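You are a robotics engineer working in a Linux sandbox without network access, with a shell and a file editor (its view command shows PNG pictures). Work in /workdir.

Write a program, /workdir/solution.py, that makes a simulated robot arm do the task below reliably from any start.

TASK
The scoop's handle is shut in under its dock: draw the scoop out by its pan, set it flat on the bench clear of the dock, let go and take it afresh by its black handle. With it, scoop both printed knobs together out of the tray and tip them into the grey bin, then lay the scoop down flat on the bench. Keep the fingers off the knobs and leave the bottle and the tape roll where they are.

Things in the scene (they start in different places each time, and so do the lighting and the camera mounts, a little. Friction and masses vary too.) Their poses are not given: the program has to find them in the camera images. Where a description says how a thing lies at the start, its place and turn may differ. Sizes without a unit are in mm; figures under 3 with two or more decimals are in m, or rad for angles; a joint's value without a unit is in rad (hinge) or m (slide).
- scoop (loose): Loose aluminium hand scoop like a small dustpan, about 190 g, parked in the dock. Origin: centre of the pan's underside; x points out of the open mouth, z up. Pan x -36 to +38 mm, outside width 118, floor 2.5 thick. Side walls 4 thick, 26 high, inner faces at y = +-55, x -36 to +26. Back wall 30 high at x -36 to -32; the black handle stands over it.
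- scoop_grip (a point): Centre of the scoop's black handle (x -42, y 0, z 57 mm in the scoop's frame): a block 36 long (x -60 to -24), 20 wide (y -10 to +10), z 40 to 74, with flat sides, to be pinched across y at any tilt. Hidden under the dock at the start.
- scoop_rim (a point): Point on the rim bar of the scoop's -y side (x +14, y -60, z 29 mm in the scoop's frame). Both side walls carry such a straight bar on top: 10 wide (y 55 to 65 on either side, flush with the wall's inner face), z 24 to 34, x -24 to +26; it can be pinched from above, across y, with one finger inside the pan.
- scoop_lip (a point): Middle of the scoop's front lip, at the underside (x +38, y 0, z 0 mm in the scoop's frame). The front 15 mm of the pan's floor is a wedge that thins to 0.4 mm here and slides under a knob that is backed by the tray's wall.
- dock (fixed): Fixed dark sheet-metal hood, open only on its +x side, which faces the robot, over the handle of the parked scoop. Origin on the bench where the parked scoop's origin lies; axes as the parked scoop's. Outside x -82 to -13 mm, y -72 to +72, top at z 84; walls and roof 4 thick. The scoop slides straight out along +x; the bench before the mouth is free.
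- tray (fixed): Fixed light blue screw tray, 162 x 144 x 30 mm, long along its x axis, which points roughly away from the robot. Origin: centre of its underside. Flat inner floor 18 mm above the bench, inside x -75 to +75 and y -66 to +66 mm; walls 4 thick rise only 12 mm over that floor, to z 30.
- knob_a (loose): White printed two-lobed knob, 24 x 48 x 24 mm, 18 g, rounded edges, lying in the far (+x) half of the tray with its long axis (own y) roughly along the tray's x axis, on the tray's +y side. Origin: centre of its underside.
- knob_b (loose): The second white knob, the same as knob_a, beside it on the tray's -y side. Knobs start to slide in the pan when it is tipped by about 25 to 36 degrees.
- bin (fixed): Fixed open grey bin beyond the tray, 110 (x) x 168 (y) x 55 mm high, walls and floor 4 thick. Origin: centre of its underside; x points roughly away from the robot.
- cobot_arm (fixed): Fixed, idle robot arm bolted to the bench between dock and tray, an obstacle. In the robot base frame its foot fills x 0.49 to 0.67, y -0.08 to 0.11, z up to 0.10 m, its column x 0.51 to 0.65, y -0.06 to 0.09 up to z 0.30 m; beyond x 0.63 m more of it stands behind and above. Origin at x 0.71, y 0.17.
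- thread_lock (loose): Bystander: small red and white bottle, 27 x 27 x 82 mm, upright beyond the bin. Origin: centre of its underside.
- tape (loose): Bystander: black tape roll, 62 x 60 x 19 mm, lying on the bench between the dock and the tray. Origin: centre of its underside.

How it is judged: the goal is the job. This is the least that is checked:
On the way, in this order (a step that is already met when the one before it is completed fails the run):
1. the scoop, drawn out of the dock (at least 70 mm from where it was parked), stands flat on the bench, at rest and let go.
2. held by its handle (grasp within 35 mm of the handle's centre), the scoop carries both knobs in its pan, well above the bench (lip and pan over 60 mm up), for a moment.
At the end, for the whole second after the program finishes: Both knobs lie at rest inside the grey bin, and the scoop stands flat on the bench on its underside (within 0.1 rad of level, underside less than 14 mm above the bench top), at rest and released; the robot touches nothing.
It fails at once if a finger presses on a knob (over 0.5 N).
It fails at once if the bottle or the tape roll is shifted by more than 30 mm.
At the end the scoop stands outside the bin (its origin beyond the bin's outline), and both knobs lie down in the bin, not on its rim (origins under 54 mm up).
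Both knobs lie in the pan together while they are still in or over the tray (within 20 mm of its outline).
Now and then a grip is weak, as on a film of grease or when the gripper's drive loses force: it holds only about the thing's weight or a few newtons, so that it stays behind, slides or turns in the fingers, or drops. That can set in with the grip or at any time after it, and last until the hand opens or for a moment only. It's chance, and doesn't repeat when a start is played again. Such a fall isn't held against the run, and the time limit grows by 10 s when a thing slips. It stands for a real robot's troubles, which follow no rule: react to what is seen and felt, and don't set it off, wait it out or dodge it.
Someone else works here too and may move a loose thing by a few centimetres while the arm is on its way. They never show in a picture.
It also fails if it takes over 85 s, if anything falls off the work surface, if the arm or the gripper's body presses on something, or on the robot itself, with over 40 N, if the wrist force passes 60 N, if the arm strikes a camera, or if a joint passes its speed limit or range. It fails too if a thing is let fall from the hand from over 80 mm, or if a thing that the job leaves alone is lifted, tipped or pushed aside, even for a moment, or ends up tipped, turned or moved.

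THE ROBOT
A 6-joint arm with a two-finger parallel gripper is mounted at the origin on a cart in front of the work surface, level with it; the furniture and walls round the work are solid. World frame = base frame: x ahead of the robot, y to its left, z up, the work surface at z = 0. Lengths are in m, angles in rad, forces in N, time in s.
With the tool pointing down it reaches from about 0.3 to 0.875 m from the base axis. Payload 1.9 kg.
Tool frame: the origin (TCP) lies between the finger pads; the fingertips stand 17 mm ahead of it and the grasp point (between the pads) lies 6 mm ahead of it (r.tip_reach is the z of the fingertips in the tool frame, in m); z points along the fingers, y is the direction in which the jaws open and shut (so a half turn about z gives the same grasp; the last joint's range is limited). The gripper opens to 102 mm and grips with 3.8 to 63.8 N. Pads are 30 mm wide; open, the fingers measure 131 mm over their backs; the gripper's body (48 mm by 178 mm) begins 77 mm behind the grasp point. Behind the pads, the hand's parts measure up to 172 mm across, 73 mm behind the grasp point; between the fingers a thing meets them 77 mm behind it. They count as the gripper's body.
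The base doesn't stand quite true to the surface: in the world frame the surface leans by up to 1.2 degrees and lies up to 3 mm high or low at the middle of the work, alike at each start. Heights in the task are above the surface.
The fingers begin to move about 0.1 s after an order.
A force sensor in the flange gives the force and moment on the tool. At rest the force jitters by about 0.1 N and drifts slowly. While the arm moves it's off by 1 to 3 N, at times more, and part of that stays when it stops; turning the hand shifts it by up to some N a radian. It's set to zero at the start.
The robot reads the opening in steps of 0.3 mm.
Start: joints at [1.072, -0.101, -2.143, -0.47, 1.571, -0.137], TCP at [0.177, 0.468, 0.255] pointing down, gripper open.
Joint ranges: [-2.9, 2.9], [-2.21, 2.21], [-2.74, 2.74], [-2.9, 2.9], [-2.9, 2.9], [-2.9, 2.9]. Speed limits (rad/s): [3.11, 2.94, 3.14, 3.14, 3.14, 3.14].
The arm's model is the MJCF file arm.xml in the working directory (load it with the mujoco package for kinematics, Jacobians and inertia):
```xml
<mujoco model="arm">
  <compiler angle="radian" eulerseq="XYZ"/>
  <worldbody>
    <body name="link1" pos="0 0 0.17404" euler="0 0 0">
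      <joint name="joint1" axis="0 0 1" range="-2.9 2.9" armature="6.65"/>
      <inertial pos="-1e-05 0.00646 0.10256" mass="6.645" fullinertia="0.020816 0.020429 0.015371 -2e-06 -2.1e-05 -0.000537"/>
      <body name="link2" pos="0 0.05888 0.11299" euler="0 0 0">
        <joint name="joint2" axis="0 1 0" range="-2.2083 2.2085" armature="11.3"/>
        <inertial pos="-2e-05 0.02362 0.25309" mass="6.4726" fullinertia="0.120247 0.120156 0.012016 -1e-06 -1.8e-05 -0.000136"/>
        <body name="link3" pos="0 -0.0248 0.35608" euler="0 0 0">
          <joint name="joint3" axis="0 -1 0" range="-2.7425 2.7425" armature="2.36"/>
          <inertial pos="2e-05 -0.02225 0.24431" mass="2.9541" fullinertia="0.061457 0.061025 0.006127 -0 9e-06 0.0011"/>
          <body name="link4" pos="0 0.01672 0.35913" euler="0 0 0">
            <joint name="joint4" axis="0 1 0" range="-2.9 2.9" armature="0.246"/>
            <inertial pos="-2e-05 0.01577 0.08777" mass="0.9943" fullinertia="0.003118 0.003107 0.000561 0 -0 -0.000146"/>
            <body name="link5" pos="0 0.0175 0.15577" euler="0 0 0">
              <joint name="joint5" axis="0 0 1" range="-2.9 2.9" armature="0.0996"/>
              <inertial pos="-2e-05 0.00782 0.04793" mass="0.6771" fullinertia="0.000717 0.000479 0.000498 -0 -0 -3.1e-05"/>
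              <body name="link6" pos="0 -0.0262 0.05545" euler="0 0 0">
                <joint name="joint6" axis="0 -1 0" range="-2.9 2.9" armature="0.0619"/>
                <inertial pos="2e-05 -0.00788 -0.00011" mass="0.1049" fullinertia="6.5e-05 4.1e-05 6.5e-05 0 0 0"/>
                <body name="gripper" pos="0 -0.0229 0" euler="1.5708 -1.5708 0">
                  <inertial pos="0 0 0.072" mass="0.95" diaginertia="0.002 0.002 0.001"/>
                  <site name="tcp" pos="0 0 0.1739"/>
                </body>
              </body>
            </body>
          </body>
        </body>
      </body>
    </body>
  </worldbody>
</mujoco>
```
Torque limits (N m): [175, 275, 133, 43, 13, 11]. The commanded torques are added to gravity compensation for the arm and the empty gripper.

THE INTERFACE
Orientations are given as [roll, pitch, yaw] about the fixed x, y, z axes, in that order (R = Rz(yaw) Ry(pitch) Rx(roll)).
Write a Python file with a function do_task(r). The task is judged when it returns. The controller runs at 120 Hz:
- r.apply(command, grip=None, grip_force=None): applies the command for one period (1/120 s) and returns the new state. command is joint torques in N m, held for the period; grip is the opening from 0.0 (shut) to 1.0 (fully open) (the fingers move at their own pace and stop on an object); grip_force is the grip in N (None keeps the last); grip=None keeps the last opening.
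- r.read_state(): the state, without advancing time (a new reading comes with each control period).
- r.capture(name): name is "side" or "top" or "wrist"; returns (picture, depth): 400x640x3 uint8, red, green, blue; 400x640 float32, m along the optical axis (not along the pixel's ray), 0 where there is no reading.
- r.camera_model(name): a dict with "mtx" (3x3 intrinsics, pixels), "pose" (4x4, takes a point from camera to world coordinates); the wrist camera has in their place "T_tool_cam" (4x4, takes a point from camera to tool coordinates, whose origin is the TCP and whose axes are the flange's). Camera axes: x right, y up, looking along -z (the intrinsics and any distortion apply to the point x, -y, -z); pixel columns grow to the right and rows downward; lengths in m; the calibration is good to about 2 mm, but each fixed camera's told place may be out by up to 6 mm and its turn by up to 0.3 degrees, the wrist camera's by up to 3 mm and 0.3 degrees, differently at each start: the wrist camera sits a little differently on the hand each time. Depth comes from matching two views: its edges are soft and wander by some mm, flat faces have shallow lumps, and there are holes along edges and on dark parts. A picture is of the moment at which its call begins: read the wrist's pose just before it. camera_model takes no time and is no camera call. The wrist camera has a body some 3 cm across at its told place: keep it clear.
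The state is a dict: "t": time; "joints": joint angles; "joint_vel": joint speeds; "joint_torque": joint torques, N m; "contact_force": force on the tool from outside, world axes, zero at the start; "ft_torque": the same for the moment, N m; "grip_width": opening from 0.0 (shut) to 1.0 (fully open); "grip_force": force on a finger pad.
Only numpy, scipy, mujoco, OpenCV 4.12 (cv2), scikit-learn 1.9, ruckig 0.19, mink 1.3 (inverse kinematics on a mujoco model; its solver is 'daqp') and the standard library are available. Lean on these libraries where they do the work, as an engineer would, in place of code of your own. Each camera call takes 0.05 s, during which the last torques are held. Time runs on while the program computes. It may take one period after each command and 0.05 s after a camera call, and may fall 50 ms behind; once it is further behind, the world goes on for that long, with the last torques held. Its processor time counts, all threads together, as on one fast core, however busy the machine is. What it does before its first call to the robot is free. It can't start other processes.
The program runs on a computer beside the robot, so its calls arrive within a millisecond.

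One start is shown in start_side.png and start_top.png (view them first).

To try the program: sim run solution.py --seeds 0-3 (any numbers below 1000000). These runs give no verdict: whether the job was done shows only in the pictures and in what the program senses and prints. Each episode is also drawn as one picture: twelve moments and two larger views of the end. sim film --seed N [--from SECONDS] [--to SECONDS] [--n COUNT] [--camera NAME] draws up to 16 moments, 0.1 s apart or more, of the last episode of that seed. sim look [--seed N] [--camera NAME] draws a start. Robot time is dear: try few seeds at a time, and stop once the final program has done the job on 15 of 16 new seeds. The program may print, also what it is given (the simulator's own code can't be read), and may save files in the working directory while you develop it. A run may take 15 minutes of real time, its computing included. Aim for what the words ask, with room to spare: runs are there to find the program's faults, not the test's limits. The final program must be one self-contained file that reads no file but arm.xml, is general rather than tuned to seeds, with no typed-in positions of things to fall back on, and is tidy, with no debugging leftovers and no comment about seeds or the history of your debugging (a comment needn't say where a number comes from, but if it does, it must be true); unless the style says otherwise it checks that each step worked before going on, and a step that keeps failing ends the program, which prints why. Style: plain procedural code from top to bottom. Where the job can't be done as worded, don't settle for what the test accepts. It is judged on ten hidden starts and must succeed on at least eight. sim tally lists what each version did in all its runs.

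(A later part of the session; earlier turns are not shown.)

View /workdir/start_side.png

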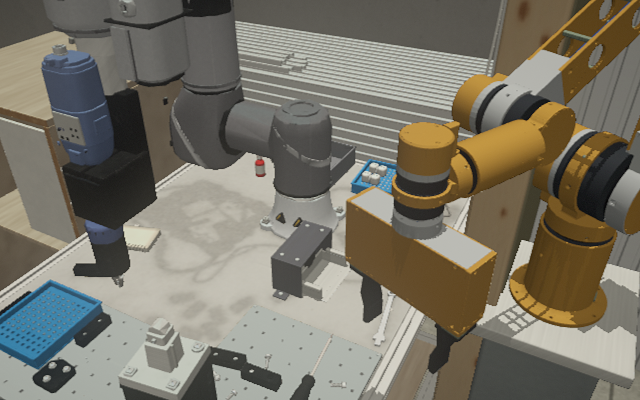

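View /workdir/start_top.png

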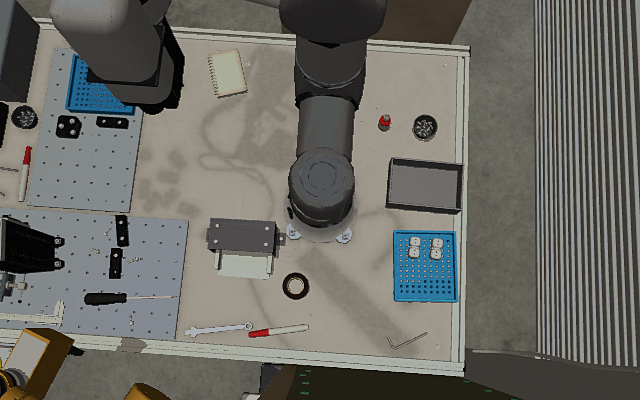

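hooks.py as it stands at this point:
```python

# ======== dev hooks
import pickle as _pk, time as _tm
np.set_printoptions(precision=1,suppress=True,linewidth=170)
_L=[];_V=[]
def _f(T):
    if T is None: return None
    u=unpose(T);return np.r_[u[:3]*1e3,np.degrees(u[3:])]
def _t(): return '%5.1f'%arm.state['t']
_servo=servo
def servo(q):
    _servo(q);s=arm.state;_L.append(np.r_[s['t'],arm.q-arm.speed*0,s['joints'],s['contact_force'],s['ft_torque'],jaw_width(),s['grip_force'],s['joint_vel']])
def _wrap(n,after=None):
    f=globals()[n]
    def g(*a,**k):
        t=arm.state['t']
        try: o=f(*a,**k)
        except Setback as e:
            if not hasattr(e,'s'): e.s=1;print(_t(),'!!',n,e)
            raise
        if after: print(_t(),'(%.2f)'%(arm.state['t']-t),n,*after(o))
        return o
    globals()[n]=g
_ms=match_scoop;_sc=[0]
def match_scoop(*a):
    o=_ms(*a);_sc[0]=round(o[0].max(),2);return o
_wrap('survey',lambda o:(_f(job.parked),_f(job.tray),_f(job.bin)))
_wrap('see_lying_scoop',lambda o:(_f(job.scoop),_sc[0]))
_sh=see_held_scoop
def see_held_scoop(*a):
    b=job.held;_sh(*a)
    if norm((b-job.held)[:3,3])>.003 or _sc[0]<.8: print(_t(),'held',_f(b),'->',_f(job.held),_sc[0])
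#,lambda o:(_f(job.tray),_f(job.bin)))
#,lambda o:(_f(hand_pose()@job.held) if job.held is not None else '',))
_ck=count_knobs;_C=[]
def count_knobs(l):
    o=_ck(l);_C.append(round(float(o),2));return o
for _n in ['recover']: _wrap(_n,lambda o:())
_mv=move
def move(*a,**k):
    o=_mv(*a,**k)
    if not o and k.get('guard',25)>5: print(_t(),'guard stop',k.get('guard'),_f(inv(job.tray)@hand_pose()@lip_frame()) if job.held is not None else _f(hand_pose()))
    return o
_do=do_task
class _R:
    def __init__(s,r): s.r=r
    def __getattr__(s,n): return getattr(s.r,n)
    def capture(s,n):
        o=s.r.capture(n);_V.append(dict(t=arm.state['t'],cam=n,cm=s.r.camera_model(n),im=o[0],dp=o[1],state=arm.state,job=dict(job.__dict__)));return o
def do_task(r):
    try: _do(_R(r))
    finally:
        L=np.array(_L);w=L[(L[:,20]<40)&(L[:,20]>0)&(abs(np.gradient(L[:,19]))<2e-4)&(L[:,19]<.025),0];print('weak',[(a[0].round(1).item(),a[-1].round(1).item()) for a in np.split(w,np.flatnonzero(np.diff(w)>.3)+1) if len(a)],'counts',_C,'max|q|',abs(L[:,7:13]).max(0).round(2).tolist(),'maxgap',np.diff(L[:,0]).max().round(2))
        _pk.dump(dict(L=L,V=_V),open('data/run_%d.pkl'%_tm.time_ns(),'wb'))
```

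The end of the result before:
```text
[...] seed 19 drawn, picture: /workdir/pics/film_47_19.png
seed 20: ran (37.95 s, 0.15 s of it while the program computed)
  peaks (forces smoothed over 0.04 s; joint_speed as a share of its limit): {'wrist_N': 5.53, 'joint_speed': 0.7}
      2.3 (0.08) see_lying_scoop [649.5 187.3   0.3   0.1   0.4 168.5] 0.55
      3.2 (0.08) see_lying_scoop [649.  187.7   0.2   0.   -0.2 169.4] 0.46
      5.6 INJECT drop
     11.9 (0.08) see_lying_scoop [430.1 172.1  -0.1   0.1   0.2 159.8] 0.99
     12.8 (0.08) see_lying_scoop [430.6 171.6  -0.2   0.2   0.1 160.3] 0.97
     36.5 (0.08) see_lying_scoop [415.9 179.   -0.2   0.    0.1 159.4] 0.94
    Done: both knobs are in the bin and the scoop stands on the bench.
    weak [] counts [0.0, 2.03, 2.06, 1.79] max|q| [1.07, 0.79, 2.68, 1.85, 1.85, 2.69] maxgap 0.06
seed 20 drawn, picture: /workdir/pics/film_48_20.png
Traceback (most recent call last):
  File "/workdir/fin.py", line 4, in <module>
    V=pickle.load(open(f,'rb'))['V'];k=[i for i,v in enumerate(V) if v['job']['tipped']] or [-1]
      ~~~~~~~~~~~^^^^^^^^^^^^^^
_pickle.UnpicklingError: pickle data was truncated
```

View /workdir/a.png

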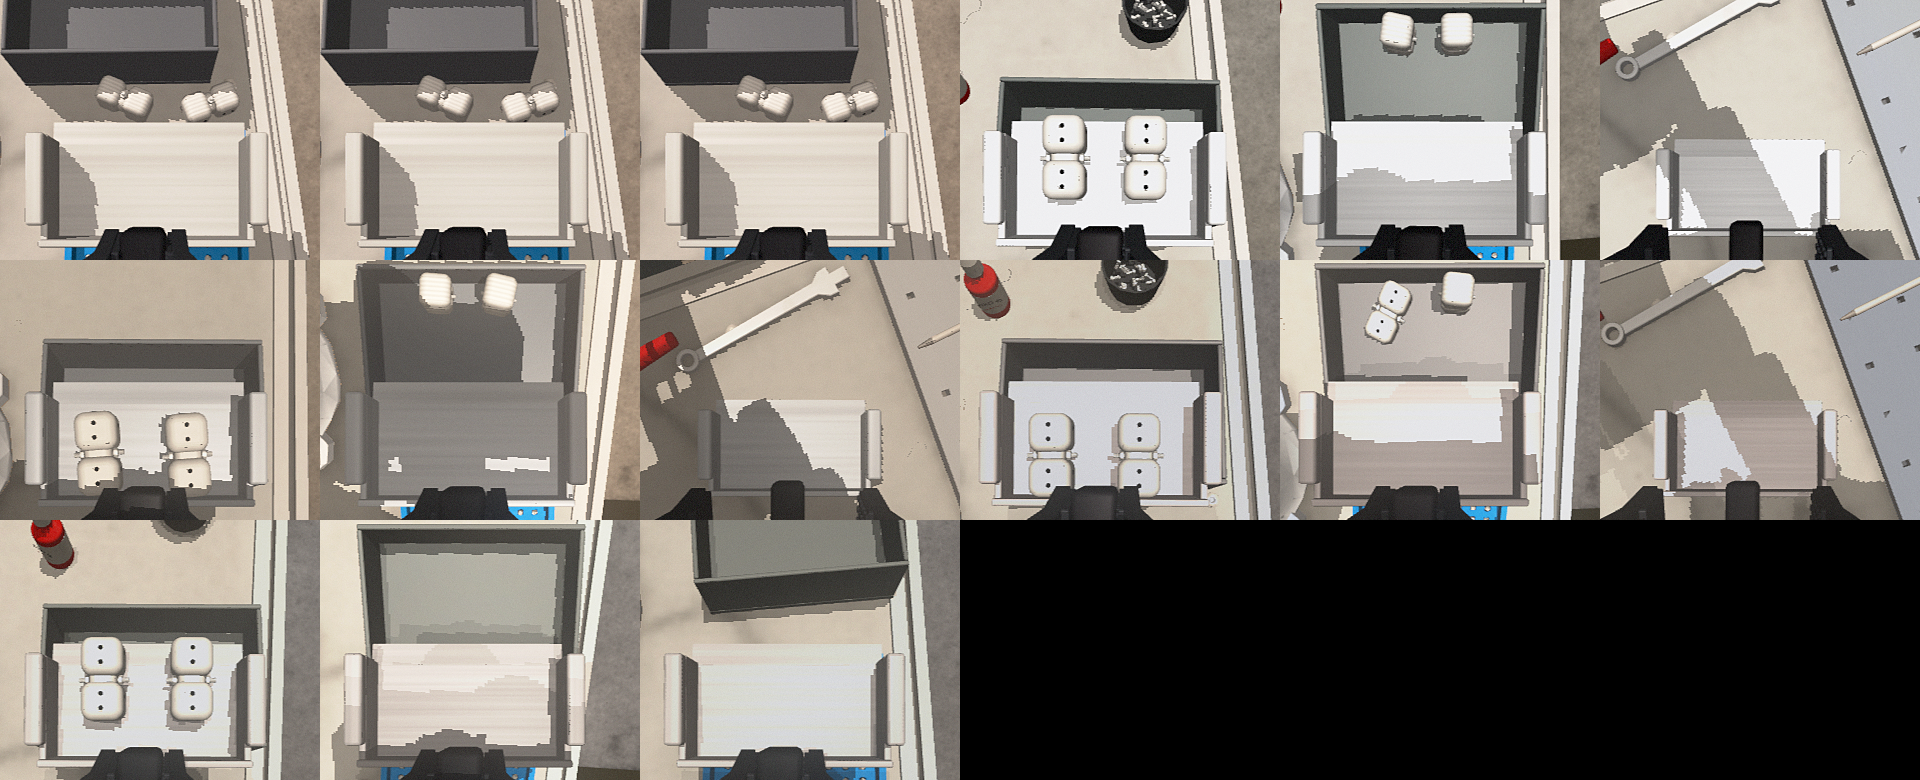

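```bash
cd /workdir; sed -i 's/job=dict(job.__dict__)/job={k:v for k,v in job.__dict__.items() if k not in ("overview","close_view")}/' hooks.py
python3 - <<'E'
import cv2,numpy as np
I=[cv2.imread(f'/workdir/pics/{n}.png')[675:,600:] for n in ['film_43_11','film_45_16','film_46_18','film_47_19','film_48_20','film_39_12']]
cv2.imwrite('/workdir/a.png',np.vstack([np.hstack(I[:3]),np.hstack(I[3:])]))
E
cat solution.py | head -400
```

```bash
cd /workdir; tail -n +401 solution.py
```

View /workdir/a.png

```text
"""Draw the scoop from its dock, scoop two knobs from the tray into the bin, lay the scoop down.

Poses are 4x4 matrices in the bench frame: the robot's base frame, levelled so that the bench top
is z = 0. The hand's pose is the tool frame turned half about x, so that a hand pointing straight
down has no rotation. Positive pitch is nose down. Lengths are in m, angles in rad.
"""
import itertools
from types import SimpleNamespace

import cv2
import mink
import mujoco
import numpy as np
import ruckig
from numpy.linalg import inv, norm
from scipy import ndimage
from scipy.interpolate import CubicSpline
from scipy.optimize import least_squares
from scipy.spatial.transform import Rotation

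# Arm and gripper
DT = 1 / 120
BANDWIDTH = 30.0
DRY_FRICTION = np.array([2.4, 2.9, 1.7, 0.7, 0.18, 0.15])
VISCOUS_FRICTION = np.array([1.7, 1.0, 1.0, 0.35, 0.1, 0.1])
JAW_SPAN = 0.102
GRIP_FORCE = 60.0
GRASP_REACH = 0.006
FLIP = np.diag([1.0, -1.0, -1.0, 1.0])

# The things, from their descriptions. Boxes are (x0, x1, y0, y1, z0, z1).
SCOOP_BOXES = np.array([
    (-36, 26, -59, 59, 0, 2.5), (-36, -32, -59, 59, 0, 30), (-60, -24, -10, 10, 40, 74),
    (-36, 26, 55, 59, 0, 26), (-36, 26, -59, -55, 0, 26),
    (-24, 26, 55, 65, 24, 34), (-24, 26, -65, -55, 24, 34)]) / 1000
SCOOP_TOPS = np.array(
    [(x, y, 34) for x in np.linspace(-20, 22, 8) for y in (-60, 60)]
    + [(x, y, 74) for x in (-55, -46, -38, -29) for y in (-5, 5)]
    + [(x, y, 2.5) for x in (-18, 0, 18, 32) for y in (-44, -15, 15, 44)]
    + [(-34, y, 29) for y in (-48, -36, -24, 24, 36, 48)]) / 1000
SCOOP_GAPS = np.array(
    [(x, y, 25) for x in (32, 38) for y in (-60, 60)]
    + [(x, y, 25) for x in (0, 20) for y in (-72, 72)]
    + [(-42, -17, 60), (-42, 17, 60), (-67, 0, 60), (-17, 0, 60)]) / 1000
SCOOP_OUTLINE = np.array(
    [(x, y, 0) for x in (-36, -12, 12, 38) for y in (-63, -30, 0, 30, 63)] + [(-60, 0, 0)]) / 1000
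LIP_X, HEEL_X, RIM_END_X = 0.038, -0.036, 0.026
RIM_WIDTH, HANDLE_WIDTH = 0.010, 0.020
DOCK_SIZE, DOCK_TOP, DOCK_ROOF_X = (0.069, 0.144), 0.084, -0.0475
TRAY_SIZE, TRAY_INSIDE, TRAY_FLOOR, TRAY_TOP = (0.162, 0.144), (0.075, 0.066), 0.018, 0.030
BIN_TOP = 0.055
TRAY_RIM, BIN_RIM = (0.078, 0.069), (0.053, 0.082)      # half sizes, to the middle of the walls
KNOB_VOLUME = 0.024 * 0.048 * 0.024
COBOT_FRONT, COBOT_SIDES = 0.49, (-0.08, 0.11)
COLUMN_CENTRE, COLUMN_RADIUS = (0.58, 0.015), 0.075
HAND_CORNERS = np.array([(x, y, z) for x in (-0.024, 0.024) for y in (-0.089, 0, 0.089) for z in (0.07, 0.17)]
                        + [(0.09, 0.0, 0.15)])

# The plan
RIM_GRASP = (0.015, -0.060, 0.027)
HANDLE_GRASP = (-0.039, 0.0, 0.060)
RIM_JAW, HANDLE_JAW = 0.05, 0.07
LEAN = np.radians(15)            # the hand leans back on the handle, to have pitch left for tipping
REST_YAW = np.radians(160)       # a heading of the scoop that the last joint reaches with ease
CARRY_HEIGHT = 0.14
TIPPING_X = 0.012                # the lip's place in the bin while tipping
TRIES = 4

MODEL = mujoco.MjModel.from_xml_path("arm.xml")
MODEL.opt.gravity[:] = 0         # the robot compensates gravity itself
MODEL.jnt_range[:] += (0.03, -0.03)
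DATA = mujoco.MjData(MODEL)
IK = mink.Configuration(MODEL)
IK_TASK = mink.FrameTask("tcp", "site", position_cost=1.0, orientation_cost=0.3)
IK_LIMITS = [mink.ConfigurationLimit(MODEL),
             mink.VelocityLimit(MODEL, {f"joint{i}": 2.7 for i in range(1, 7)})]

# The robot and the state of its controller
arm = SimpleNamespace(speed=np.zeros(6), accel=np.zeros(6), integral=np.zeros(6), force=np.zeros(3),
                      jaw=JAW_SPAN, gripped=None)
# What is known of the scene; held is the scoop's pose in the hand
job = SimpleNamespace(bench=np.eye(4), bench_from_above=np.eye(4), held=None, fallen=False,
                      tipped=False, delivered=0)


class Setback(Exception):
    """A step went wrong in a way that another try may mend."""


class GiveUp(Exception):
    """The job cannot go on."""


# ---------------------------------------------------------------- poses

def pose(x=0.0, y=0.0, z=0.0, roll=0.0, pitch=0.0, yaw=0.0):
    T = np.eye(4)
    T[:3, :3] = Rotation.from_euler("xyz", (roll, pitch, yaw)).as_matrix()
    T[:3, 3] = x, y, z
    return T


def unpose(T):
    """x, y, z, roll, pitch, yaw; the yaw is cut where the last joint cannot reach."""
    roll, pitch, yaw = Rotation.from_matrix(T[:3, :3]).as_euler("xyz")
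    return np.array([*T[:3, 3], roll, pitch, yaw + 2 * np.pi * (yaw < -2.2)])


def apply(T, points):
    return points @ T[:3, :3].T + T[:3, 3]


def raised(T, dz):
    return pose(z=dz) @ T


def inside(T, points, half_x, half_y):
    local = apply(inv(T), points)
    return (abs(local[..., 0]) < half_x) & (abs(local[..., 1]) < half_y)


def tilt(T):
    return np.arccos(min(T[2, 2], 1.0))


def clear_of_column(hand):
    return norm(apply(hand, HAND_CORNERS)[:, :2] - COLUMN_CENTRE, axis=1).min() > COLUMN_RADIUS + 0.008


def hand_pose(q=None):
    DATA.qpos[:] = arm.state["joints"] if q is None else q
    mujoco.mj_kinematics(MODEL, DATA)
    T = np.eye(4)
    T[:3, :3], T[:3, 3] = DATA.site_xmat[0].reshape(3, 3), DATA.site_xpos[0]
    return inv(job.bench) @ T @ FLIP


# ---------------------------------------------------------------- control

def servo(q):
    """One period of computed-torque control towards the joint angles q."""
    state = arm.robot.read_state()
    speed = (q - arm.q) / DT
    arm.accel += 0.6 * (np.clip((speed - arm.speed) / DT, -15, 15) - arm.accel)
    error = arm.q - state["joints"]
    feedback = BANDWIDTH ** 2 * error + 1.6 * BANDWIDTH * ((speed + arm.speed) / 2 - state["joint_vel"])
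    arm.integral = np.clip(arm.integral + 4 * BANDWIDTH ** 2 * error * DT, -8, 8)
    DATA.qpos[:], DATA.qvel[:] = state["joints"], state["joint_vel"]
    mujoco.mj_forward(MODEL, DATA)
    torque = np.zeros(6)
    mujoco.mj_mulM(MODEL, DATA, torque, arm.accel + feedback + arm.integral)
    torque += DATA.qfrc_bias + DRY_FRICTION * np.tanh(speed / 0.01) + VISCOUS_FRICTION * speed
    arm.q, arm.speed = q, speed
    arm.state = arm.robot.apply(torque, grip=arm.jaw / JAW_SPAN, grip_force=GRIP_FORCE)
    arm.force += 0.25 * (arm.state["contact_force"] - arm.force)


def hold(seconds=DT):
    for _ in range(max(1, round(seconds / DT))):
        servo(arm.q)


def jaw_width():
    return arm.state["grip_width"] * JAW_SPAN


def set_jaw(width):
    """Open or shut the fingers and wait until they stand still."""
    arm.jaw = width
    hold(0.2)
    for _ in range(20):
        before = jaw_width()
        hold(0.07)
        if abs(jaw_width() - before) < 0.0005:
            break


def grip(thickness, name):
    set_jaw(0.0)
    if abs(jaw_width() - thickness) > 0.004:
        raise Setback(f"the fingers shut to {jaw_width() * 1000:.0f} mm, not on the {name}")
    arm.gripped, job.held = thickness, inv(hand_pose()) @ job.scoop


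def grip_lost():
    return arm.gripped is not None and jaw_width() < arm.gripped - 0.005


def release(width):
    arm.gripped = job.held = None
    set_jaw(width)


def solve_ik(hand, q):
    IK.update(q)
    IK_TASK.set_target(mink.SE3.from_matrix(job.bench @ hand @ FLIP))
    IK.integrate_inplace(mink.solve_ik(IK, [IK_TASK], DT, "daqp", damping=1e-6, limits=IK_LIMITS), DT)
    return IK.q.copy()


def move(*goals, frame=np.eye(4), speed=0.35, spin=2.0, ramp=0.35, guard=25.0, press=None):
    """Take a frame fixed to the hand smoothly through the goals; False if a force stops it first.

    guard is the change of force that stops the move, widened for the sensor's drift as the hand
    turns. press = (force at rest, load) keeps that load on the surface underneath by trimming the
    height.
    """
    knots = np.array([unpose(T) for T in (hand_pose(arm.q) @ frame, *goals)])
    steps = np.diff(knots, axis=0)
    times = np.maximum(norm(steps[:, :3], axis=1) / speed, norm(steps[:, 3:], axis=1) / spin) + 1e-4
    path = CubicSpline(np.r_[0, np.cumsum(times)], knots, bc_type="natural")
    clock, now, then = ruckig.Ruckig(1, DT), ruckig.InputParameter(1), ruckig.OutputParameter(1)
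    now.target_position, now.max_velocity = [times.sum()], [1.0]
    now.max_acceleration, now.max_jerk = [1 / ramp], [8 / ramp]
    to_hand, start_force, trim = inv(frame), arm.force.copy(), 0.0
    stopped, result = False, ruckig.Result.Working
    while result == ruckig.Result.Working:
        result = clock.update(now, then)
        then.pass_to_input(now)
        if press:
            excess = arm.force[2] - press[0][2] - press[1]
            trim = np.clip(trim + 0.0012 * excess * DT, -0.006, 0.006)
        knot = path(then.new_position[0])
        hand = raised(pose(*knot), trim) @ to_hand
        servo(solve_ik(hand, arm.q))
        if job.held is not None and not grip_lost():
            job.scoop = hand @ job.held
        limit = guard + 8.0 * norm(knot[3:] - knots[0, 3:])
        if not stopped and (grip_lost() or norm(arm.force - start_force) > limit):
            stopped = True
            now.control_interface = ruckig.ControlInterface.Velocity
            now.max_acceleration, now.max_jerk = [2.0 / speed], [100.0 / speed]
    if grip_lost():
        raise Setback("the scoop slipped out of the fingers")
    if stopped:
        arm.q, arm.speed = arm.state["joints"].copy(), np.zeros(6)
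    return not stopped


def go(*goals, **options):
    """A move that is expected to meet nothing."""
    if not move(*goals, **options):
        raise Setback("the hand met something on its way")


def travel(goal):
    """Go to a hand pose, keeping in front of the idle arm when passing it."""
    a, b = unpose(hand_pose(arm.q)), unpose(goal)
    middle = np.mean(COBOT_SIDES)
    if (a[1] - middle) * (b[1] - middle) > 0 or min(abs(a[1] - middle), abs(b[1] - middle)) < 0.06:
        return go(goal)
    if a[0] > COBOT_FRONT:
        a[[0, 2, 3, 4]] = COBOT_FRONT - 0.05, CARRY_HEIGHT + 0.015, 0.0, 0.0
        go(pose(*a))
    via = pose(COBOT_FRONT - 0.115, middle, CARRY_HEIGHT, yaw=(a[5] + b[5]) / 2)
    if b[0] > COBOT_FRONT:
        return go(via, pose(COBOT_FRONT - 0.05, *b[1:]), goal)
    go(via, goal)


def rise(height):
    """Go straight up, if the hand is lower than height."""
    hand = hand_pose(arm.q)
    if hand[2, 3] < height:
        go(raised(hand, height - hand[2, 3]), speed=0.25, ramp=0.25)


def touch_down(depth, load=3.5):
    """Lower the hand until it feels the surface; gives the force that was felt in the air."""
    hold(0.1)
    in_air = arm.force.copy()
    move(raised(hand_pose(arm.q), -depth), speed=0.01, ramp=0.1, guard=load)
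    return in_air


# ---------------------------------------------------------------- vision

def look(camera):
    """Points in the bench frame and their HSV colours, less the hand and the smears along edges."""
    hold(0.1)
    model, hand = arm.robot.camera_model(camera), hand_pose()
    picture, depth = arm.robot.capture(camera)
    K, window = model["mtx"], np.ones((3, 3))
    jump = cv2.dilate(depth, window) - cv2.erode(np.where(depth > 0, depth, np.float32(9)), window)
    rows, columns = np.nonzero((depth > 0) & (jump < (0.012 if camera == "wrist" else 0.06)))
    rays = np.c_[(columns - K[0, 2]) / K[0, 0], (K[1, 2] - rows) / K[1, 1], -np.ones(len(rows))]
    points = rays * depth[rows, columns, None]
    colours = cv2.cvtColor(picture, cv2.COLOR_RGB2HSV)[rows, columns]
    if camera != "wrist":
        return apply(inv(job.bench_from_above) @ model["pose"], points), colours
    points = apply(FLIP @ model["T_tool_cam"], points)
    x, y, z = points.T
    keep = ~((z > 0.04) | ((z > -0.023) & (abs(x) < 0.023) & (abs(y) > jaw_width() / 2 - 0.002)))
    points = apply(hand, points[keep])
    hold()
    return points, colours[keep]


def is_blue(colours):
    return (abs(colours[:, 0] - 100.0) < 14) & (colours[:, 1] > 120)


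def level_bench(points, band):
    """Fit the bench top among the points and level the bench frame on it; gives the correction.

    band is how far the bench's points may stray from a level plane to begin with.
    """
    near = points[(abs(points[:, 2]) < 0.025) & (points[:, 0] > 0.27)][::12]
    A = np.c_[near[:, :2], np.ones(len(near))]
    miss = near[:, 2] - np.percentile(near[:, 2], 35)
    for width in np.linspace(band, band / 3, 10):
        keep = abs(miss) < width
        plane = np.linalg.lstsq(A[keep], near[keep, 2], rcond=None)[0]
        miss = near[:, 2] - A @ plane
    change = pose(z=plane[2], roll=plane[1], pitch=-plane[0])
    job.bench = job.bench @ change
    hold()
    return inv(change)


def rasterise(xy, corner, cell, shape):
    """The cells that the points fall in, and which of the points are on the grid."""
    cells = np.floor((xy - corner) / cell).astype(int)
    on_grid = ((cells >= 0) & (cells < shape)).all(axis=-1)
    return tuple(cells[on_grid].T), on_grid


def find_rectangle(points, size, name):
    """The pose of the patch of points whose outline is most like size (along x, along y)."""
    grid = np.zeros((250, 250), np.uint8)
    cells, on_grid = rasterise(points[:, :2], (0.0, -0.5), 0.004, grid.shape)
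    grid[cells] = 1
    labels = ndimage.label(grid, np.ones((3, 3)))[0][cells]
    best, least = None, 0.035
    for label in np.flatnonzero(np.bincount(labels) > 150):
        patch = points[on_grid][labels == label, :2].astype(np.float32)
        centre, _, angle = cv2.minAreaRect(patch)
        T = pose(*centre, yaw=np.radians((angle + 45) % 90 - 45))
        misfit = abs(np.ptp(patch @ T[:2, :2], axis=0) - size).sum()
        if misfit < least:
            best, least = T, misfit
    if best is None:
        raise Setback(f"the {name} is not to be seen")
    return best


def fit_rim(points, guess, half_x, half_y):
    """Refine the pose of a rectangular rim from points on its top."""
    points = points[inside(guess, points, half_x + 0.02, half_y + 0.02)]
    points = points[::1 + len(points) // 800]
    if len(points) < 100:
        raise Setback("too little of a rim is in view")

    def misses(step):
        local = apply(inv(guess @ pose(step[0], step[1], yaw=step[2])), points)
        return np.maximum(abs(local[:, 0]) - half_x, abs(local[:, 1]) - half_y)

    fit = least_squares(misses, np.zeros(3), loss="cauchy", f_scale=0.005, x_scale=(1, 1, 10))
    hold()
    if np.median(abs(fit.fun)) > 0.006:
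        raise Setback("a rim does not have the expected outline")
    return guess @ pose(fit.x[0], fit.x[1], yaw=fit.x[2])


def scoop_distance(points):
    """Signed distance from the scoop's surface, for points in its frame."""
    beyond = np.maximum(SCOOP_BOXES[:, ::2] - points[:, None], points[:, None] - SCOOP_BOXES[:, 1::2])
    return (norm(np.maximum(beyond, 0), axis=2) + np.minimum(beyond.max(axis=2), 0)).min(axis=1)


def match_scoop(heights, corner, cell, poses):
    """Score scoop poses against a height map, each at its best height; gives scores and lifts."""
    probes = np.r_[SCOOP_TOPS, SCOOP_GAPS]
    placed = probes @ poses[:, :3, :3].transpose(0, 2, 1) + poses[:, None, :3, 3]
    cells = np.clip(((placed[..., :2] - corner) / cell).astype(int), 0, len(heights) - 1)
    above = heights[cells[..., 0], cells[..., 1]] - placed[..., 2]
    tops, gaps = np.split(above, [len(SCOOP_TOPS)], axis=1)
    unseen = np.resize([-1.0, 1.0], len(SCOOP_TOPS))
    lift = np.median(np.where(np.isnan(tops), unseen, tops), axis=1, keepdims=True)
    weight = np.where(SCOOP_TOPS[:, 2] > 0.01, 1.0, 0.4)
    agree = np.nan_to_num(np.clip(1 - ((tops - lift) / 0.007) ** 2, 0, 1)) - 0.7 * (tops - lift < -0.009)
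    return (agree @ weight - 0.7 * (abs(gaps - lift - 0.008) < 0.012).sum(axis=1)) / weight.sum(), lift[:, 0]


def fit_scoop(points, guess):
    """Refine a scoop pose on the points near its surface."""
    points = points[inside(guess, points, 0.075, 0.08)]
    points = points[::1 + len(points) // 5000]
    for reach in (0.008, 0.004):
        local = apply(inv(guess), points)
        near = scoop_distance(local) < reach
        upper = local[near & (local[:, 2] > 0.009)]
        floor = local[near & (local[:, 2] < 0.009) & (abs(local[:, 0] + 0.002) < 0.024) & (abs(local[:, 1]) < 0.048)]
        local = np.r_[upper[::1 + len(upper) // 350], floor[::1 + len(floor) // 150]]
        if len(local) < 30:
            break
        step = least_squares(lambda s: np.r_[scoop_distance(apply(inv(pose(*s)), local)), 0.3 * s[:3]],
                             np.zeros(6), loss="soft_l1", f_scale=0.001, x_scale=(1, 1, 1, 15, 15, 15),
                             max_nfev=8).x
        guess = guess @ pose(*step)
```

```text
        hold()
    # The faces hardly fix the scoop lengthwise, but the front ends of its rim bars do.
    x, y, z = apply(inv(guess), points).T
    on_bars = x[(abs(abs(y) - 0.06) < 0.005) & (abs(z - 0.033) < 0.004) & (x > -0.02) & (x < 0.045)]
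    if len(on_bars) > 40 and abs(on_bars.max() - RIM_END_X) < 0.022:
        guess = guess @ pose(x=np.percentile(on_bars, 98) + 0.0015 - RIM_END_X)
    return guess


def find_scoop(points, colours, guess, pivot, spans):
    """The score and pose of the best match for the scoop round a guess.

    spans lists the trial x, y, roll, pitch and yaw about a pivot point of the scoop.
    """
    points = points[~is_blue(colours) & (abs(points[:, :2] - guess[:2, 3]).max(axis=1) < 0.24)]
    points = points[~inside(job.dock, points, DOCK_SIZE[0] / 2 + 0.012, DOCK_SIZE[1] / 2 + 0.012)
                    | (points[:, 2] < 0.04)]
    corner, cell, heights = guess[:2, 3] - 0.24, 0.003, np.full((160, 160), np.nan)
    cells, on_grid = rasterise(points[:, :2], corner, cell, heights.shape)
    np.fmax.at(heights, cells, points[on_grid, 2])
    trials = np.stack(np.meshgrid(*spans), axis=-1).reshape(-1, 5)
    poses, scores = np.tile(np.eye(4), (len(trials), 1, 1)), np.zeros(len(trials))
    for i in range(0, len(trials), 500):
        hold()
        some = slice(i, i + 500)
        poses[some, :2, 3] = trials[some, :2]
        poses[some, :3, :3] = Rotation.from_euler("xyz", trials[some, 2:]).as_matrix()
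        poses[some] = guess @ pose(*pivot) @ poses[some] @ inv(pose(*pivot))
        scores[some], lift = match_scoop(heights, corner, cell, poses[some])
        poses[some, 2, 3] += lift
    scores[poses[:, 2, 3] < -0.008] = -1
    fits = np.array([fit_scoop(points, T) for T in poses[np.argsort(-scores)[:1 + len(poses) // 8000]]])
    scores = match_scoop(heights, corner, cell, fits)[0]
    return scores.max(), fits[scores.argmax()]


def span(limit, step):
    return np.arange(-limit, limit + step / 2, step)


def see_lying_scoop(points, colours, far=False):
    """Find the scoop near where it was last, lying level or, failing that, tipped as after a fall."""
    x, y, _, _, pitch, yaw = unpose(job.scoop)
    docked = norm((job.scoop - job.parked)[:2, 3]) < 0.06
    shift, turn = (span(0.152, 0.008), span(1.32, 0.12)) if far else (span(0.054, 0.006), span(0.5, 0.1))
    score, found = find_scoop(points, colours, pose(x, y, yaw=yaw), (0, 0, 0), [shift, shift, [0], [0], turn])
    if score < (0.25 if docked else 0.75):
        if score > 0.4:
            x, y, _, _, _, yaw = unpose(found)
        shift, pitches = span(0.063, 0.009), (-1.0, -0.5, -0.25, 0, 0.25, 0.5, 0.75, pitch)
        tipped = find_scoop(points, colours, pose(x, y, yaw=yaw), (0, 0, 0.03),
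                            [shift, shift, (-0.22, 0, 0.22), pitches, span(0.6, 0.15)])
        score, found = max((score, found), tipped, key=lambda match: match[0])
        if score < 0.5:
            raise Setback("the scoop is not to be seen")
    job.scoop = found


def see_held_scoop(points, colours):
    """Measure how the scoop sits in the hand."""
    hand = hand_pose()
    score, found = find_scoop(points, colours, hand @ job.held, HANDLE_GRASP,
                              [span(0.021, 0.003), span(0.003, 0.003), [0], span(1.0, 0.05), [0]])
    if score < 0.45:
        raise Setback("the scoop is not to be seen in the hand")
    job.scoop, job.held = found, inv(hand) @ found


def knob_points(points, colours, floor, x_range, half_y):
    """Points on the knobs that lie on a floor, in that floor's frame."""
    local = apply(inv(floor), points[~is_blue(colours)])
    x, y, z = local.T
    return local[(x > x_range[0]) & (x < x_range[1]) & (abs(y) < half_y) & (z > 0.015) & (z < 0.058)]


def count_knobs(local):
    """How many knobs' worth of volume lies under the points."""
    cell, heights = 0.003, np.zeros((60, 60))
    cells, on_grid = rasterise(local[:, :2], (-0.09, -0.09), cell, heights.shape)
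    np.maximum.at(heights, cells, local[on_grid, 2])
    return heights.sum() * cell ** 2 / KNOB_VOLUME


def knobs_in_pan(points, colours):
    return round(count_knobs(knob_points(points, colours, job.scoop @ pose(z=0.0025), (-0.029, 0.048), 0.052)))


def mean_heights(points, corner, cell, shape):
    """A smoothed height map of the points, less the parked scoop; NaN where there are none."""
    points = points[~inside(job.parked, points, 0.05, 0.08) | (points[:, 2] > 0.05)]
    cells, on_grid = rasterise(points[:, :2], corner, cell, shape)
    total, count = np.zeros(shape), np.zeros(shape)
    np.add.at(total, cells, points[on_grid, 2])
    np.add.at(count, cells, 1)
    total, count = ndimage.uniform_filter(total, 3), ndimage.uniform_filter(count, 3)
    hold()
    return total / np.where(count > 0.5, count, np.nan)


def free_spot():
    """A pose for the scoop on open bench: out of the dock, but no farther from it than is needed
    to leave the hand room beside the idle arm."""
    corner, cell, shape = job.parked[:2, 3] - (0.35, 0.25), 0.004, (125, 125)
    coarse, fine = (mean_heights(points, corner, cell, shape) for points in (job.overview, job.close_view))
    blocked = np.where(np.isnan(fine), abs(coarse) > 0.008, (abs(fine) > 0.003) | (coarse > 0.013))
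    room = ndimage.distance_transform_edt(~blocked) * cell
    draws = np.array(list(itertools.product(np.arange(0.083, 0.24, 0.005), span(0.08, 0.005), [0.0])))
    spots = apply(job.parked, draws)
    outlines = spots[:, None] + apply(pose(yaw=REST_YAW), SCOOP_OUTLINE)
    cells = np.clip(((outlines[..., :2] - corner) / cell).astype(int), 0, len(room) - 1)
    merit = (np.minimum(room[cells[..., 0], cells[..., 1]].min(axis=1), 0.022) - 0.2 * norm(draws, axis=1)
             - 0.6 * np.maximum(spots[:, 0] - (COBOT_FRONT - 0.075), 0))
    return pose(*spots[merit.argmax(), :2], yaw=REST_YAW)


# ---------------------------------------------------------------- the scoop

def survey():
    """Find the bench top, the dock, the tray and the bin with the overhead camera."""
    points, colours = look("top")
    middle = (abs(points[:, 1]) < 0.3) & (points[:, 0] < 0.8)
    points = apply(level_bench(points[middle], 0.012), points)
    job.bench_from_above = job.bench
    z = points[:, 2]
    job.dock = find_rectangle(points[abs(z - DOCK_TOP) < 0.012], DOCK_SIZE, "dock")
    job.tray = find_rectangle(points[is_blue(colours) & (z > 0.008) & (z < 0.04)], TRAY_SIZE, "tray")
    hold()
    rim = points[(z > 0.032) & (z < 0.07)]
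    rim = rim[inside(job.tray @ pose(x=0.2), rim, 0.125, 0.15) & (rim[:, 1] < COBOT_SIDES[0])]
    rim = rim[~inside(job.tray, rim, *TRAY_RIM)]
    job.bin = fit_rim(rim, fit_rim(rim, pose(*rim[:, :2].mean(axis=0)), *BIN_RIM), *BIN_RIM)
    job.tray_from_above, job.bin_from_above = job.tray, job.bin
    job.parked = job.scoop = job.dock @ pose(x=DOCK_ROOF_X, yaw=np.pi)
    job.overview = points


def inspect_dock():
    """Look at the parked scoop from close by, and correct what the overhead camera gave."""
    go(job.dock @ pose(-0.13, 0.025, 0.13))
    points, colours = look("wrist")
    job.close_view = apply(level_bench(points, 0.004), points)
    see_lying_scoop(job.close_view, colours)
    shift = (job.scoop - job.parked)[:2, 3]
    if norm(shift) < 0.02:
        job.dock, job.parked = pose(*shift) @ job.dock, job.scoop
        job.overview = apply(pose(*shift), job.overview)
        job.bench_from_above = job.bench_from_above @ pose(*-shift)
    job.rest = free_spot()


def rim_grasp(scoop):
    return scoop @ pose(*RIM_GRASP, yaw=np.pi) @ pose(z=GRASP_REACH)


def handle_grasp(scoop):
    """The hand's pose on the handle; it leans back by LEAN as far as a tipped scoop allows."""
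    pitch = unpose(scoop)[4]
    lean = pitch - np.clip(pitch - LEAN, -0.35, 0.5)
    return scoop @ pose(*HANDLE_GRASP, pitch=-lean) @ pose(z=GRASP_REACH)


def drawn_out():
    """Whether the scoop is clear of the dock, with a heading at which its handle can be taken."""
    x, y, _, _, _, yaw = unpose(job.scoop)
    drawn = (inv(job.parked) @ job.scoop)[:2, 3]
    return (drawn[0] > 0.075 or norm(drawn) > 0.15) and yaw - np.arctan2(y, x) < 2.5


def stands_flat():
    return tilt(job.scoop) < 0.05 and job.scoop[2, 3] < 0.008


def view_scoop(far=False):
    """Look down on the lying scoop: with the hand turned as it would take the handle or, if it may
    have fallen far, from higher up with the picture's long side across the bench."""
    arm.jaw = JAW_SPAN if far else HANDLE_JAW
    x, y, _, _, _, yaw = unpose(job.scoop)
    if far:
        view = pose(max(x - 0.03, 0.36), y, 0.2)
    else:
        view = pose(x, y, 0.16, yaw=np.clip(yaw, -1.0, REST_YAW)) @ pose(x=-0.03)
    while not clear_of_column(view):
        view[:2, 3] += 0.05 * (view[:2, 3] - COLUMN_CENTRE)
    travel(view)
    see_lying_scoop(*look("wrist"), far)


def close_in(grasp_of, back, height):
    """Hover near a grasp until the scoop is seen to be where it was thought to be, then go down."""
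    for _ in range(TRIES):
        grasp = grasp_of(job.scoop)
        if not clear_of_column(grasp):
            raise Setback("the scoop lies too near the idle arm")
        go(raised(grasp @ pose(x=-back), height))
        see_lying_scoop(*look("wrist"))
        if norm((grasp_of(job.scoop) - grasp)[:3, 3]) < 0.008:
            grasp = grasp_of(job.scoop)
            return go(raised(grasp, height - 0.02), grasp, speed=0.06, ramp=0.15, guard=8.0)
    raise Setback("the scoop does not stay in one place")


def draw_out():
    """Pinch the rim, draw the scoop out of the dock to its resting spot and let it go."""
    if not drawn_out():
        arm.jaw = RIM_JAW
        rise(0.13)
        close_in(rim_grasp, 0.035, 0.055)
        grip(RIM_WIDTH, "rim")
        start = raised(job.scoop, 0.0015)
        straight = max(0.045 - (inv(job.parked) @ start)[0, 3], 0.005)
        go(start @ pose(x=straight), frame=job.held, speed=0.07, ramp=0.2, guard=15.0)
        go(raised(job.rest, start[2, 3]), frame=job.held, speed=0.12, spin=0.8, guard=15.0)
        touch_down(0.0025)
        release(RIM_JAW)
    rise(0.115)
    view_scoop()
    if not (drawn_out() and stands_flat()):
        raise Setback("the scoop does not stand flat and clear of the dock")


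def take_handle():
    """Take the lying scoop by its handle."""
    if not drawn_out():
        draw_out()
    arm.jaw = HANDLE_JAW
    close_in(handle_grasp, 0.0, 0.05)
    grip(HANDLE_WIDTH, "handle")
    check_grip()


def lift_off():
    """Lift the scoop a little and see that the grip bears it; out of the bin it is drawn nose down."""
    if inside(job.bin, job.scoop[:3, 3], *BIN_RIM):
        lip = unpose(job.scoop @ pose(x=LIP_X))
        lip[2:5] = lip[2] + 0.003, 0.0, max(lip[4], steepest_pitch())
        tip_and_withdraw(pose(*lip))
    else:
        go(raised(hand_pose(arm.q), 0.03), speed=0.12, ramp=0.2)
        check_grip()


def check_grip(view=None):
    """Make sure that the grip is firm and the scoop has not turned or slid in it; gives the view."""
    before, view = job.held, view or look("wrist")
    see_held_scoop(*view)
    slip = inv(before @ pose(*HANDLE_GRASP)) @ job.held @ pose(*HANDLE_GRASP)
    if tilt(slip) > 0.07 or norm(slip[:3, 3]) > 0.008:
        raise Setback("the scoop shifted in the fingers")
    if arm.state["grip_force"] < GRIP_FORCE / 2:
        raise Setback("the grip has gone weak")
    return view


def lip_frame():
    return job.held @ pose(x=LIP_X)


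def steepest_pitch():
    """How far the pan is tipped: well past the knobs' sliding angle, if the arm's reach allows."""
    return min(0.82, unpose(job.held)[4] + 0.58)


def tip_and_withdraw(*lip_poses):
    """Tip the pan through the poses, then draw it back along its own floor and up."""
    gently = dict(frame=lip_frame(), speed=0.12, spin=1.0, ramp=0.25, guard=10.0)
    go(*lip_poses, **gently)
    hold(0.3)
    out = lip_poses[-1] @ pose(x=-0.06)
    go(out, raised(out, 0.03), **gently)


def rise_clear():
    """Lift the held scoop clear of the things round it."""
    rise(CARRY_HEIGHT + 0.04 * (job.scoop[0, 3] > COBOT_FRONT))


def set_down(spot, most_lean):
    """Bring the lip down to a spot, level the pan about it as far as the hand may lean, and let go."""
    lip = spot @ pose(x=LIP_X)

    def flattest():
        return max(unpose(job.held)[4] - most_lean, 0.0)

    hover = lip @ pose(pitch=flattest()) @ inv(lip_frame())
    hover[2, 3] = CARRY_HEIGHT + 0.04 * (spot[1, 3] < COBOT_SIDES[0])
    if norm((hover - hand_pose())[:2, 3]) > 0.045:
        rise_clear()
        travel(hover)
    see_held_scoop(*look("wrist"))
    hanging = max(unpose(job.scoop)[4], flattest())
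    gently = dict(frame=lip_frame(), spin=0.8, ramp=0.2, guard=8.0)
    if (move(lip @ pose(z=0.035, pitch=hanging), **gently, speed=0.12)
            and move(lip @ pose(z=0.007, pitch=hanging), lip @ pose(z=0.005, pitch=flattest()), **gently, speed=0.05)):
        touch_down(0.012)
    job.scoop = spot
    release(HANDLE_JAW)
    rise(0.13)


# ---------------------------------------------------------------- the knobs

def see_tray():
    """Hover over the tray and refine its pose and the bin's; gives the view."""
    rise_clear()
    travel(job.tray @ pose(x=-0.055, z=0.17))
    points, colours = look("wrist")
    blue = points[is_blue(colours) & inside(job.tray, points, 0.1, 0.095)]
    floor = np.median(blue[inside(job.tray, blue, 0.06, 0.05), 2])
    tray = fit_rim(blue[blue[:, 2] > floor + 0.009], job.tray, *TRAY_RIM)
    job.tray = raised(tray, floor - TRAY_FLOOR - tray[2, 3])
    job.bin = pose(*(job.tray - job.tray_from_above)[:3, 3]) @ job.bin_from_above
    return check_grip((points, colours))


def lip_in_tray():
    """The lip's x, y and height over the tray's floor."""
    return (inv(raised(job.tray, TRAY_FLOOR)) @ job.scoop @ pose(x=LIP_X))[:3, 3]


def on_tray_floor():
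    """Whether the lip is down in the tray, facing the far wall."""
    x, y, z = lip_in_tray()
    square = abs(unpose(inv(job.tray) @ job.scoop)[5]) < 0.15
    return square and -0.055 < x < TRAY_INSIDE[0] + 0.003 and abs(y) < 0.01 and z < 0.008


def scooping_pose(x, y, z):
    """The lip's pose in the tray, with the pan just steep enough to clear the near wall."""
    over_wall = np.arctan2(TRAY_TOP - TRAY_FLOOR + 0.004, min(x + TRAY_INSIDE[0], LIP_X - HEEL_X))
    return job.tray @ pose(x, y, TRAY_FLOOR + z, pitch=np.interp(x, (0.008, 0.04), (over_wall, 0.1)))


def enter_tray(knobs, all_seen):
    """Bring the lip down before the knobs, or near the tray's near end if some are hidden."""
    x = np.clip(np.percentile(knobs[:, 0], 1) - 0.011, -0.05, 0.008) if all_seen else -0.05
    y = np.clip(np.percentile(knobs[:, 1], (1, 99)).mean(), -0.004, 0.004) if len(knobs) else 0.0
    go(scooping_pose(x, y, 0.035), frame=lip_frame(), speed=0.2, guard=10.0)
    go(scooping_pose(x, y, 0.005), frame=lip_frame(), speed=0.05, ramp=0.15, guard=6.0)


def scoop_up():
    """Slide the lip along the tray's floor under the knobs to the far wall, and lift; gives the
    number of knobs in the pan."""
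    in_air = touch_down(0.012)
    start, y, z = lip_in_tray()
    move(*(scooping_pose(x, y, z) for x in np.linspace(start, TRAY_INSIDE[0] - 0.001, 8)[1:]),
         frame=lip_frame(), speed=0.045, spin=0.5, ramp=0.2, guard=14.0, press=(in_air, 3.0))
    check_grip()
    floor = job.tray @ pose(lip_in_tray()[0] - 0.003, y, TRAY_FLOOR + z)
    go(floor @ pose(z=0.014, pitch=-0.12), frame=lip_frame(), speed=0.05, spin=0.5, ramp=0.25, guard=15.0)
    check_grip()
    go(floor @ pose(x=-0.015, z=0.08, pitch=-0.14), frame=lip_frame(), speed=0.15)
    return knobs_in_pan(*check_grip())


def load_pan(wanted):
    """Scoop until the knobs that are not yet in the bin lie in the pan together."""
    if on_tray_floor():
        x, y, _ = lip_in_tray()
        go(scooping_pose(min(x, 0.07), np.clip(y, -0.004, 0.004), 0.003), frame=lip_frame(), speed=0.03, spin=0.5)
        if scoop_up() >= wanted:
            return
    for _ in range(3):
        view = see_tray()
        in_pan = knobs_in_pan(*view)
        knobs = knob_points(*view, raised(job.tray, TRAY_FLOOR), (-TRAY_INSIDE[0], TRAY_INSIDE[0]), TRAY_INSIDE[1])
        in_sight = count_knobs(knobs)
        enter_tray(knobs, in_sight > max(wanted - in_pan - 0.15, 0.3))
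        loaded = scoop_up()
        if loaded >= wanted:
            return
        if in_sight < 0.3 and loaded == in_pan:
            raise GiveUp("a knob is not to be found in the tray, the pan or the bin")
    raise Setback("the knobs do not come into the pan")


def see_bin():
    """Look at the scoop in the hand; gives the view of the bin round it."""
    points, colours = look("wrist")
    see_held_scoop(points, colours)
    near = np.flatnonzero(inside(job.bin, points, 0.075, 0.105))[::2]
    near = near[scoop_distance(apply(inv(job.scoop), points[near])) > 0.008]
    return points[near], colours[near]


def tip_into_bin():
    """Carry the knobs over the bin and tip the pan with its lip as low as the near wall allows."""
    go(job.bin @ pose(0.005, 0, 0.1, pitch=-0.14), frame=lip_frame(), speed=0.25)
    points = see_bin()[0]
    on_rim = (abs(points[:, 2] - job.bin[2, 3] - BIN_TOP) < 0.005) & ~inside(job.bin, points, 0.044, 0.073)
    job.bin = fit_rim(points[on_rim & ~inside(job.scoop, points, 0.06, 0.07)], job.bin, *BIN_RIM)
    pitches = np.linspace(0.1, steepest_pitch(), 7)
    heights = np.maximum(BIN_TOP + 0.006 - (TIPPING_X + BIN_RIM[0] - 0.002) * np.tan(pitches), 0.013)
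    tip_and_withdraw(*(job.bin @ pose(TIPPING_X, 0, z, pitch=pitch) for z, pitch in zip(heights, pitches)))


def knobs_in_bin():
    """Look into the bin past the scoop's lip and count the knobs."""
    rise(0.18)
    travel(job.bin @ pose(x=-0.085, z=0.2))
    knobs = knob_points(*see_bin(), raised(job.bin, 0.004), (-0.046, 0.046), 0.075)
    return min(round(count_knobs(knobs) + 0.1), 2)


def move_knobs():
    """Get both knobs from the tray into the bin."""
    if job.held is None:
        take_handle()
        if job.tipped or not on_tray_floor():
            lift_off()
    if job.tipped:
        job.delivered, job.tipped = knobs_in_bin(), False
    if job.delivered < 2:
        if abs(unpose(job.held)[4] - LEAN) > 0.15:
            raise Setback("the scoop sits in the hand at an angle that is no good for scooping")
        load_pan(2 - job.delivered)
        job.tipped = True
        tip_into_bin()
        job.delivered, job.tipped = knobs_in_bin(), False
    if job.delivered < 2:
        raise Setback(f"only {job.delivered} of the knobs lie in the bin")


def put_away():
    """Lay the scoop down flat on the open bench before the dock."""
    if job.held is None:
        if stands_flat() and not clear_of_column(handle_grasp(job.scoop)):
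            return
        take_handle()
        lift_off()
    if job.scoop[1, 3] < COBOT_SIDES[0]:
        job.overview = look("top")[0]
        job.rest = free_spot()
    set_down(job.rest, 0.55)
    see_lying_scoop(*look("wrist"))
    if not stands_flat():
        raise Setback("the scoop does not stand flat on the bench")


# ---------------------------------------------------------------- the job

def set_down_nearby():
    """Stand the scoop where it can be taken afresh; in the tray, so that spilt knobs stay inside."""
    view = look("wrist")
    see_held_scoop(*view)
    if job.scoop[1, 3] > COBOT_SIDES[0]:
        set_down(job.rest, 0.55)
    elif on_tray_floor():
        release(HANDLE_JAW)
        rise(0.13)
    elif knobs_in_pan(*view) + job.delivered >= 2:
        set_down(job.tray @ pose(x=-0.005, z=TRAY_FLOOR), 0.42)
    else:
        set_down(job.tray @ pose(x=-0.034, z=TRAY_FLOOR), 0.2)


def recover():
    """Come to rest with an empty hand, and see where the scoop lies."""
    if arm.gripped == HANDLE_WIDTH and not grip_lost():
        set_down_nearby()
    else:
        job.fallen = job.fallen or arm.gripped == HANDLE_WIDTH
        release(min(jaw_width() + 0.03, HANDLE_JAW))
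        rise(0.14)
    far, job.fallen = job.fallen, True
    view_scoop(far)
    job.fallen = False


def persist(step, mend=recover):
    """Do a step, mending and trying again after each setback."""
    for attempt in range(TRIES + 1):
        try:
            if attempt and mend:
                mend()
            return step()
        except Setback as setback:
            print(f"{step.__name__}: {setback}")
            reason = setback
    raise GiveUp(f"{step.__name__} keeps failing: {reason}")


def do_task(r):
    arm.robot, arm.state = r, r.read_state()
    arm.q = arm.state["joints"].copy()
    try:
        persist(survey, mend=None)
        persist(inspect_dock, mend=None)
        persist(draw_out)
        persist(move_knobs)
        persist(put_away)
        print("Done: both knobs are in the bin and the scoop stands on the bench.")
    except GiveUp as reason:
        print(f"Stopped: {reason}")
    hold(0.2)
```

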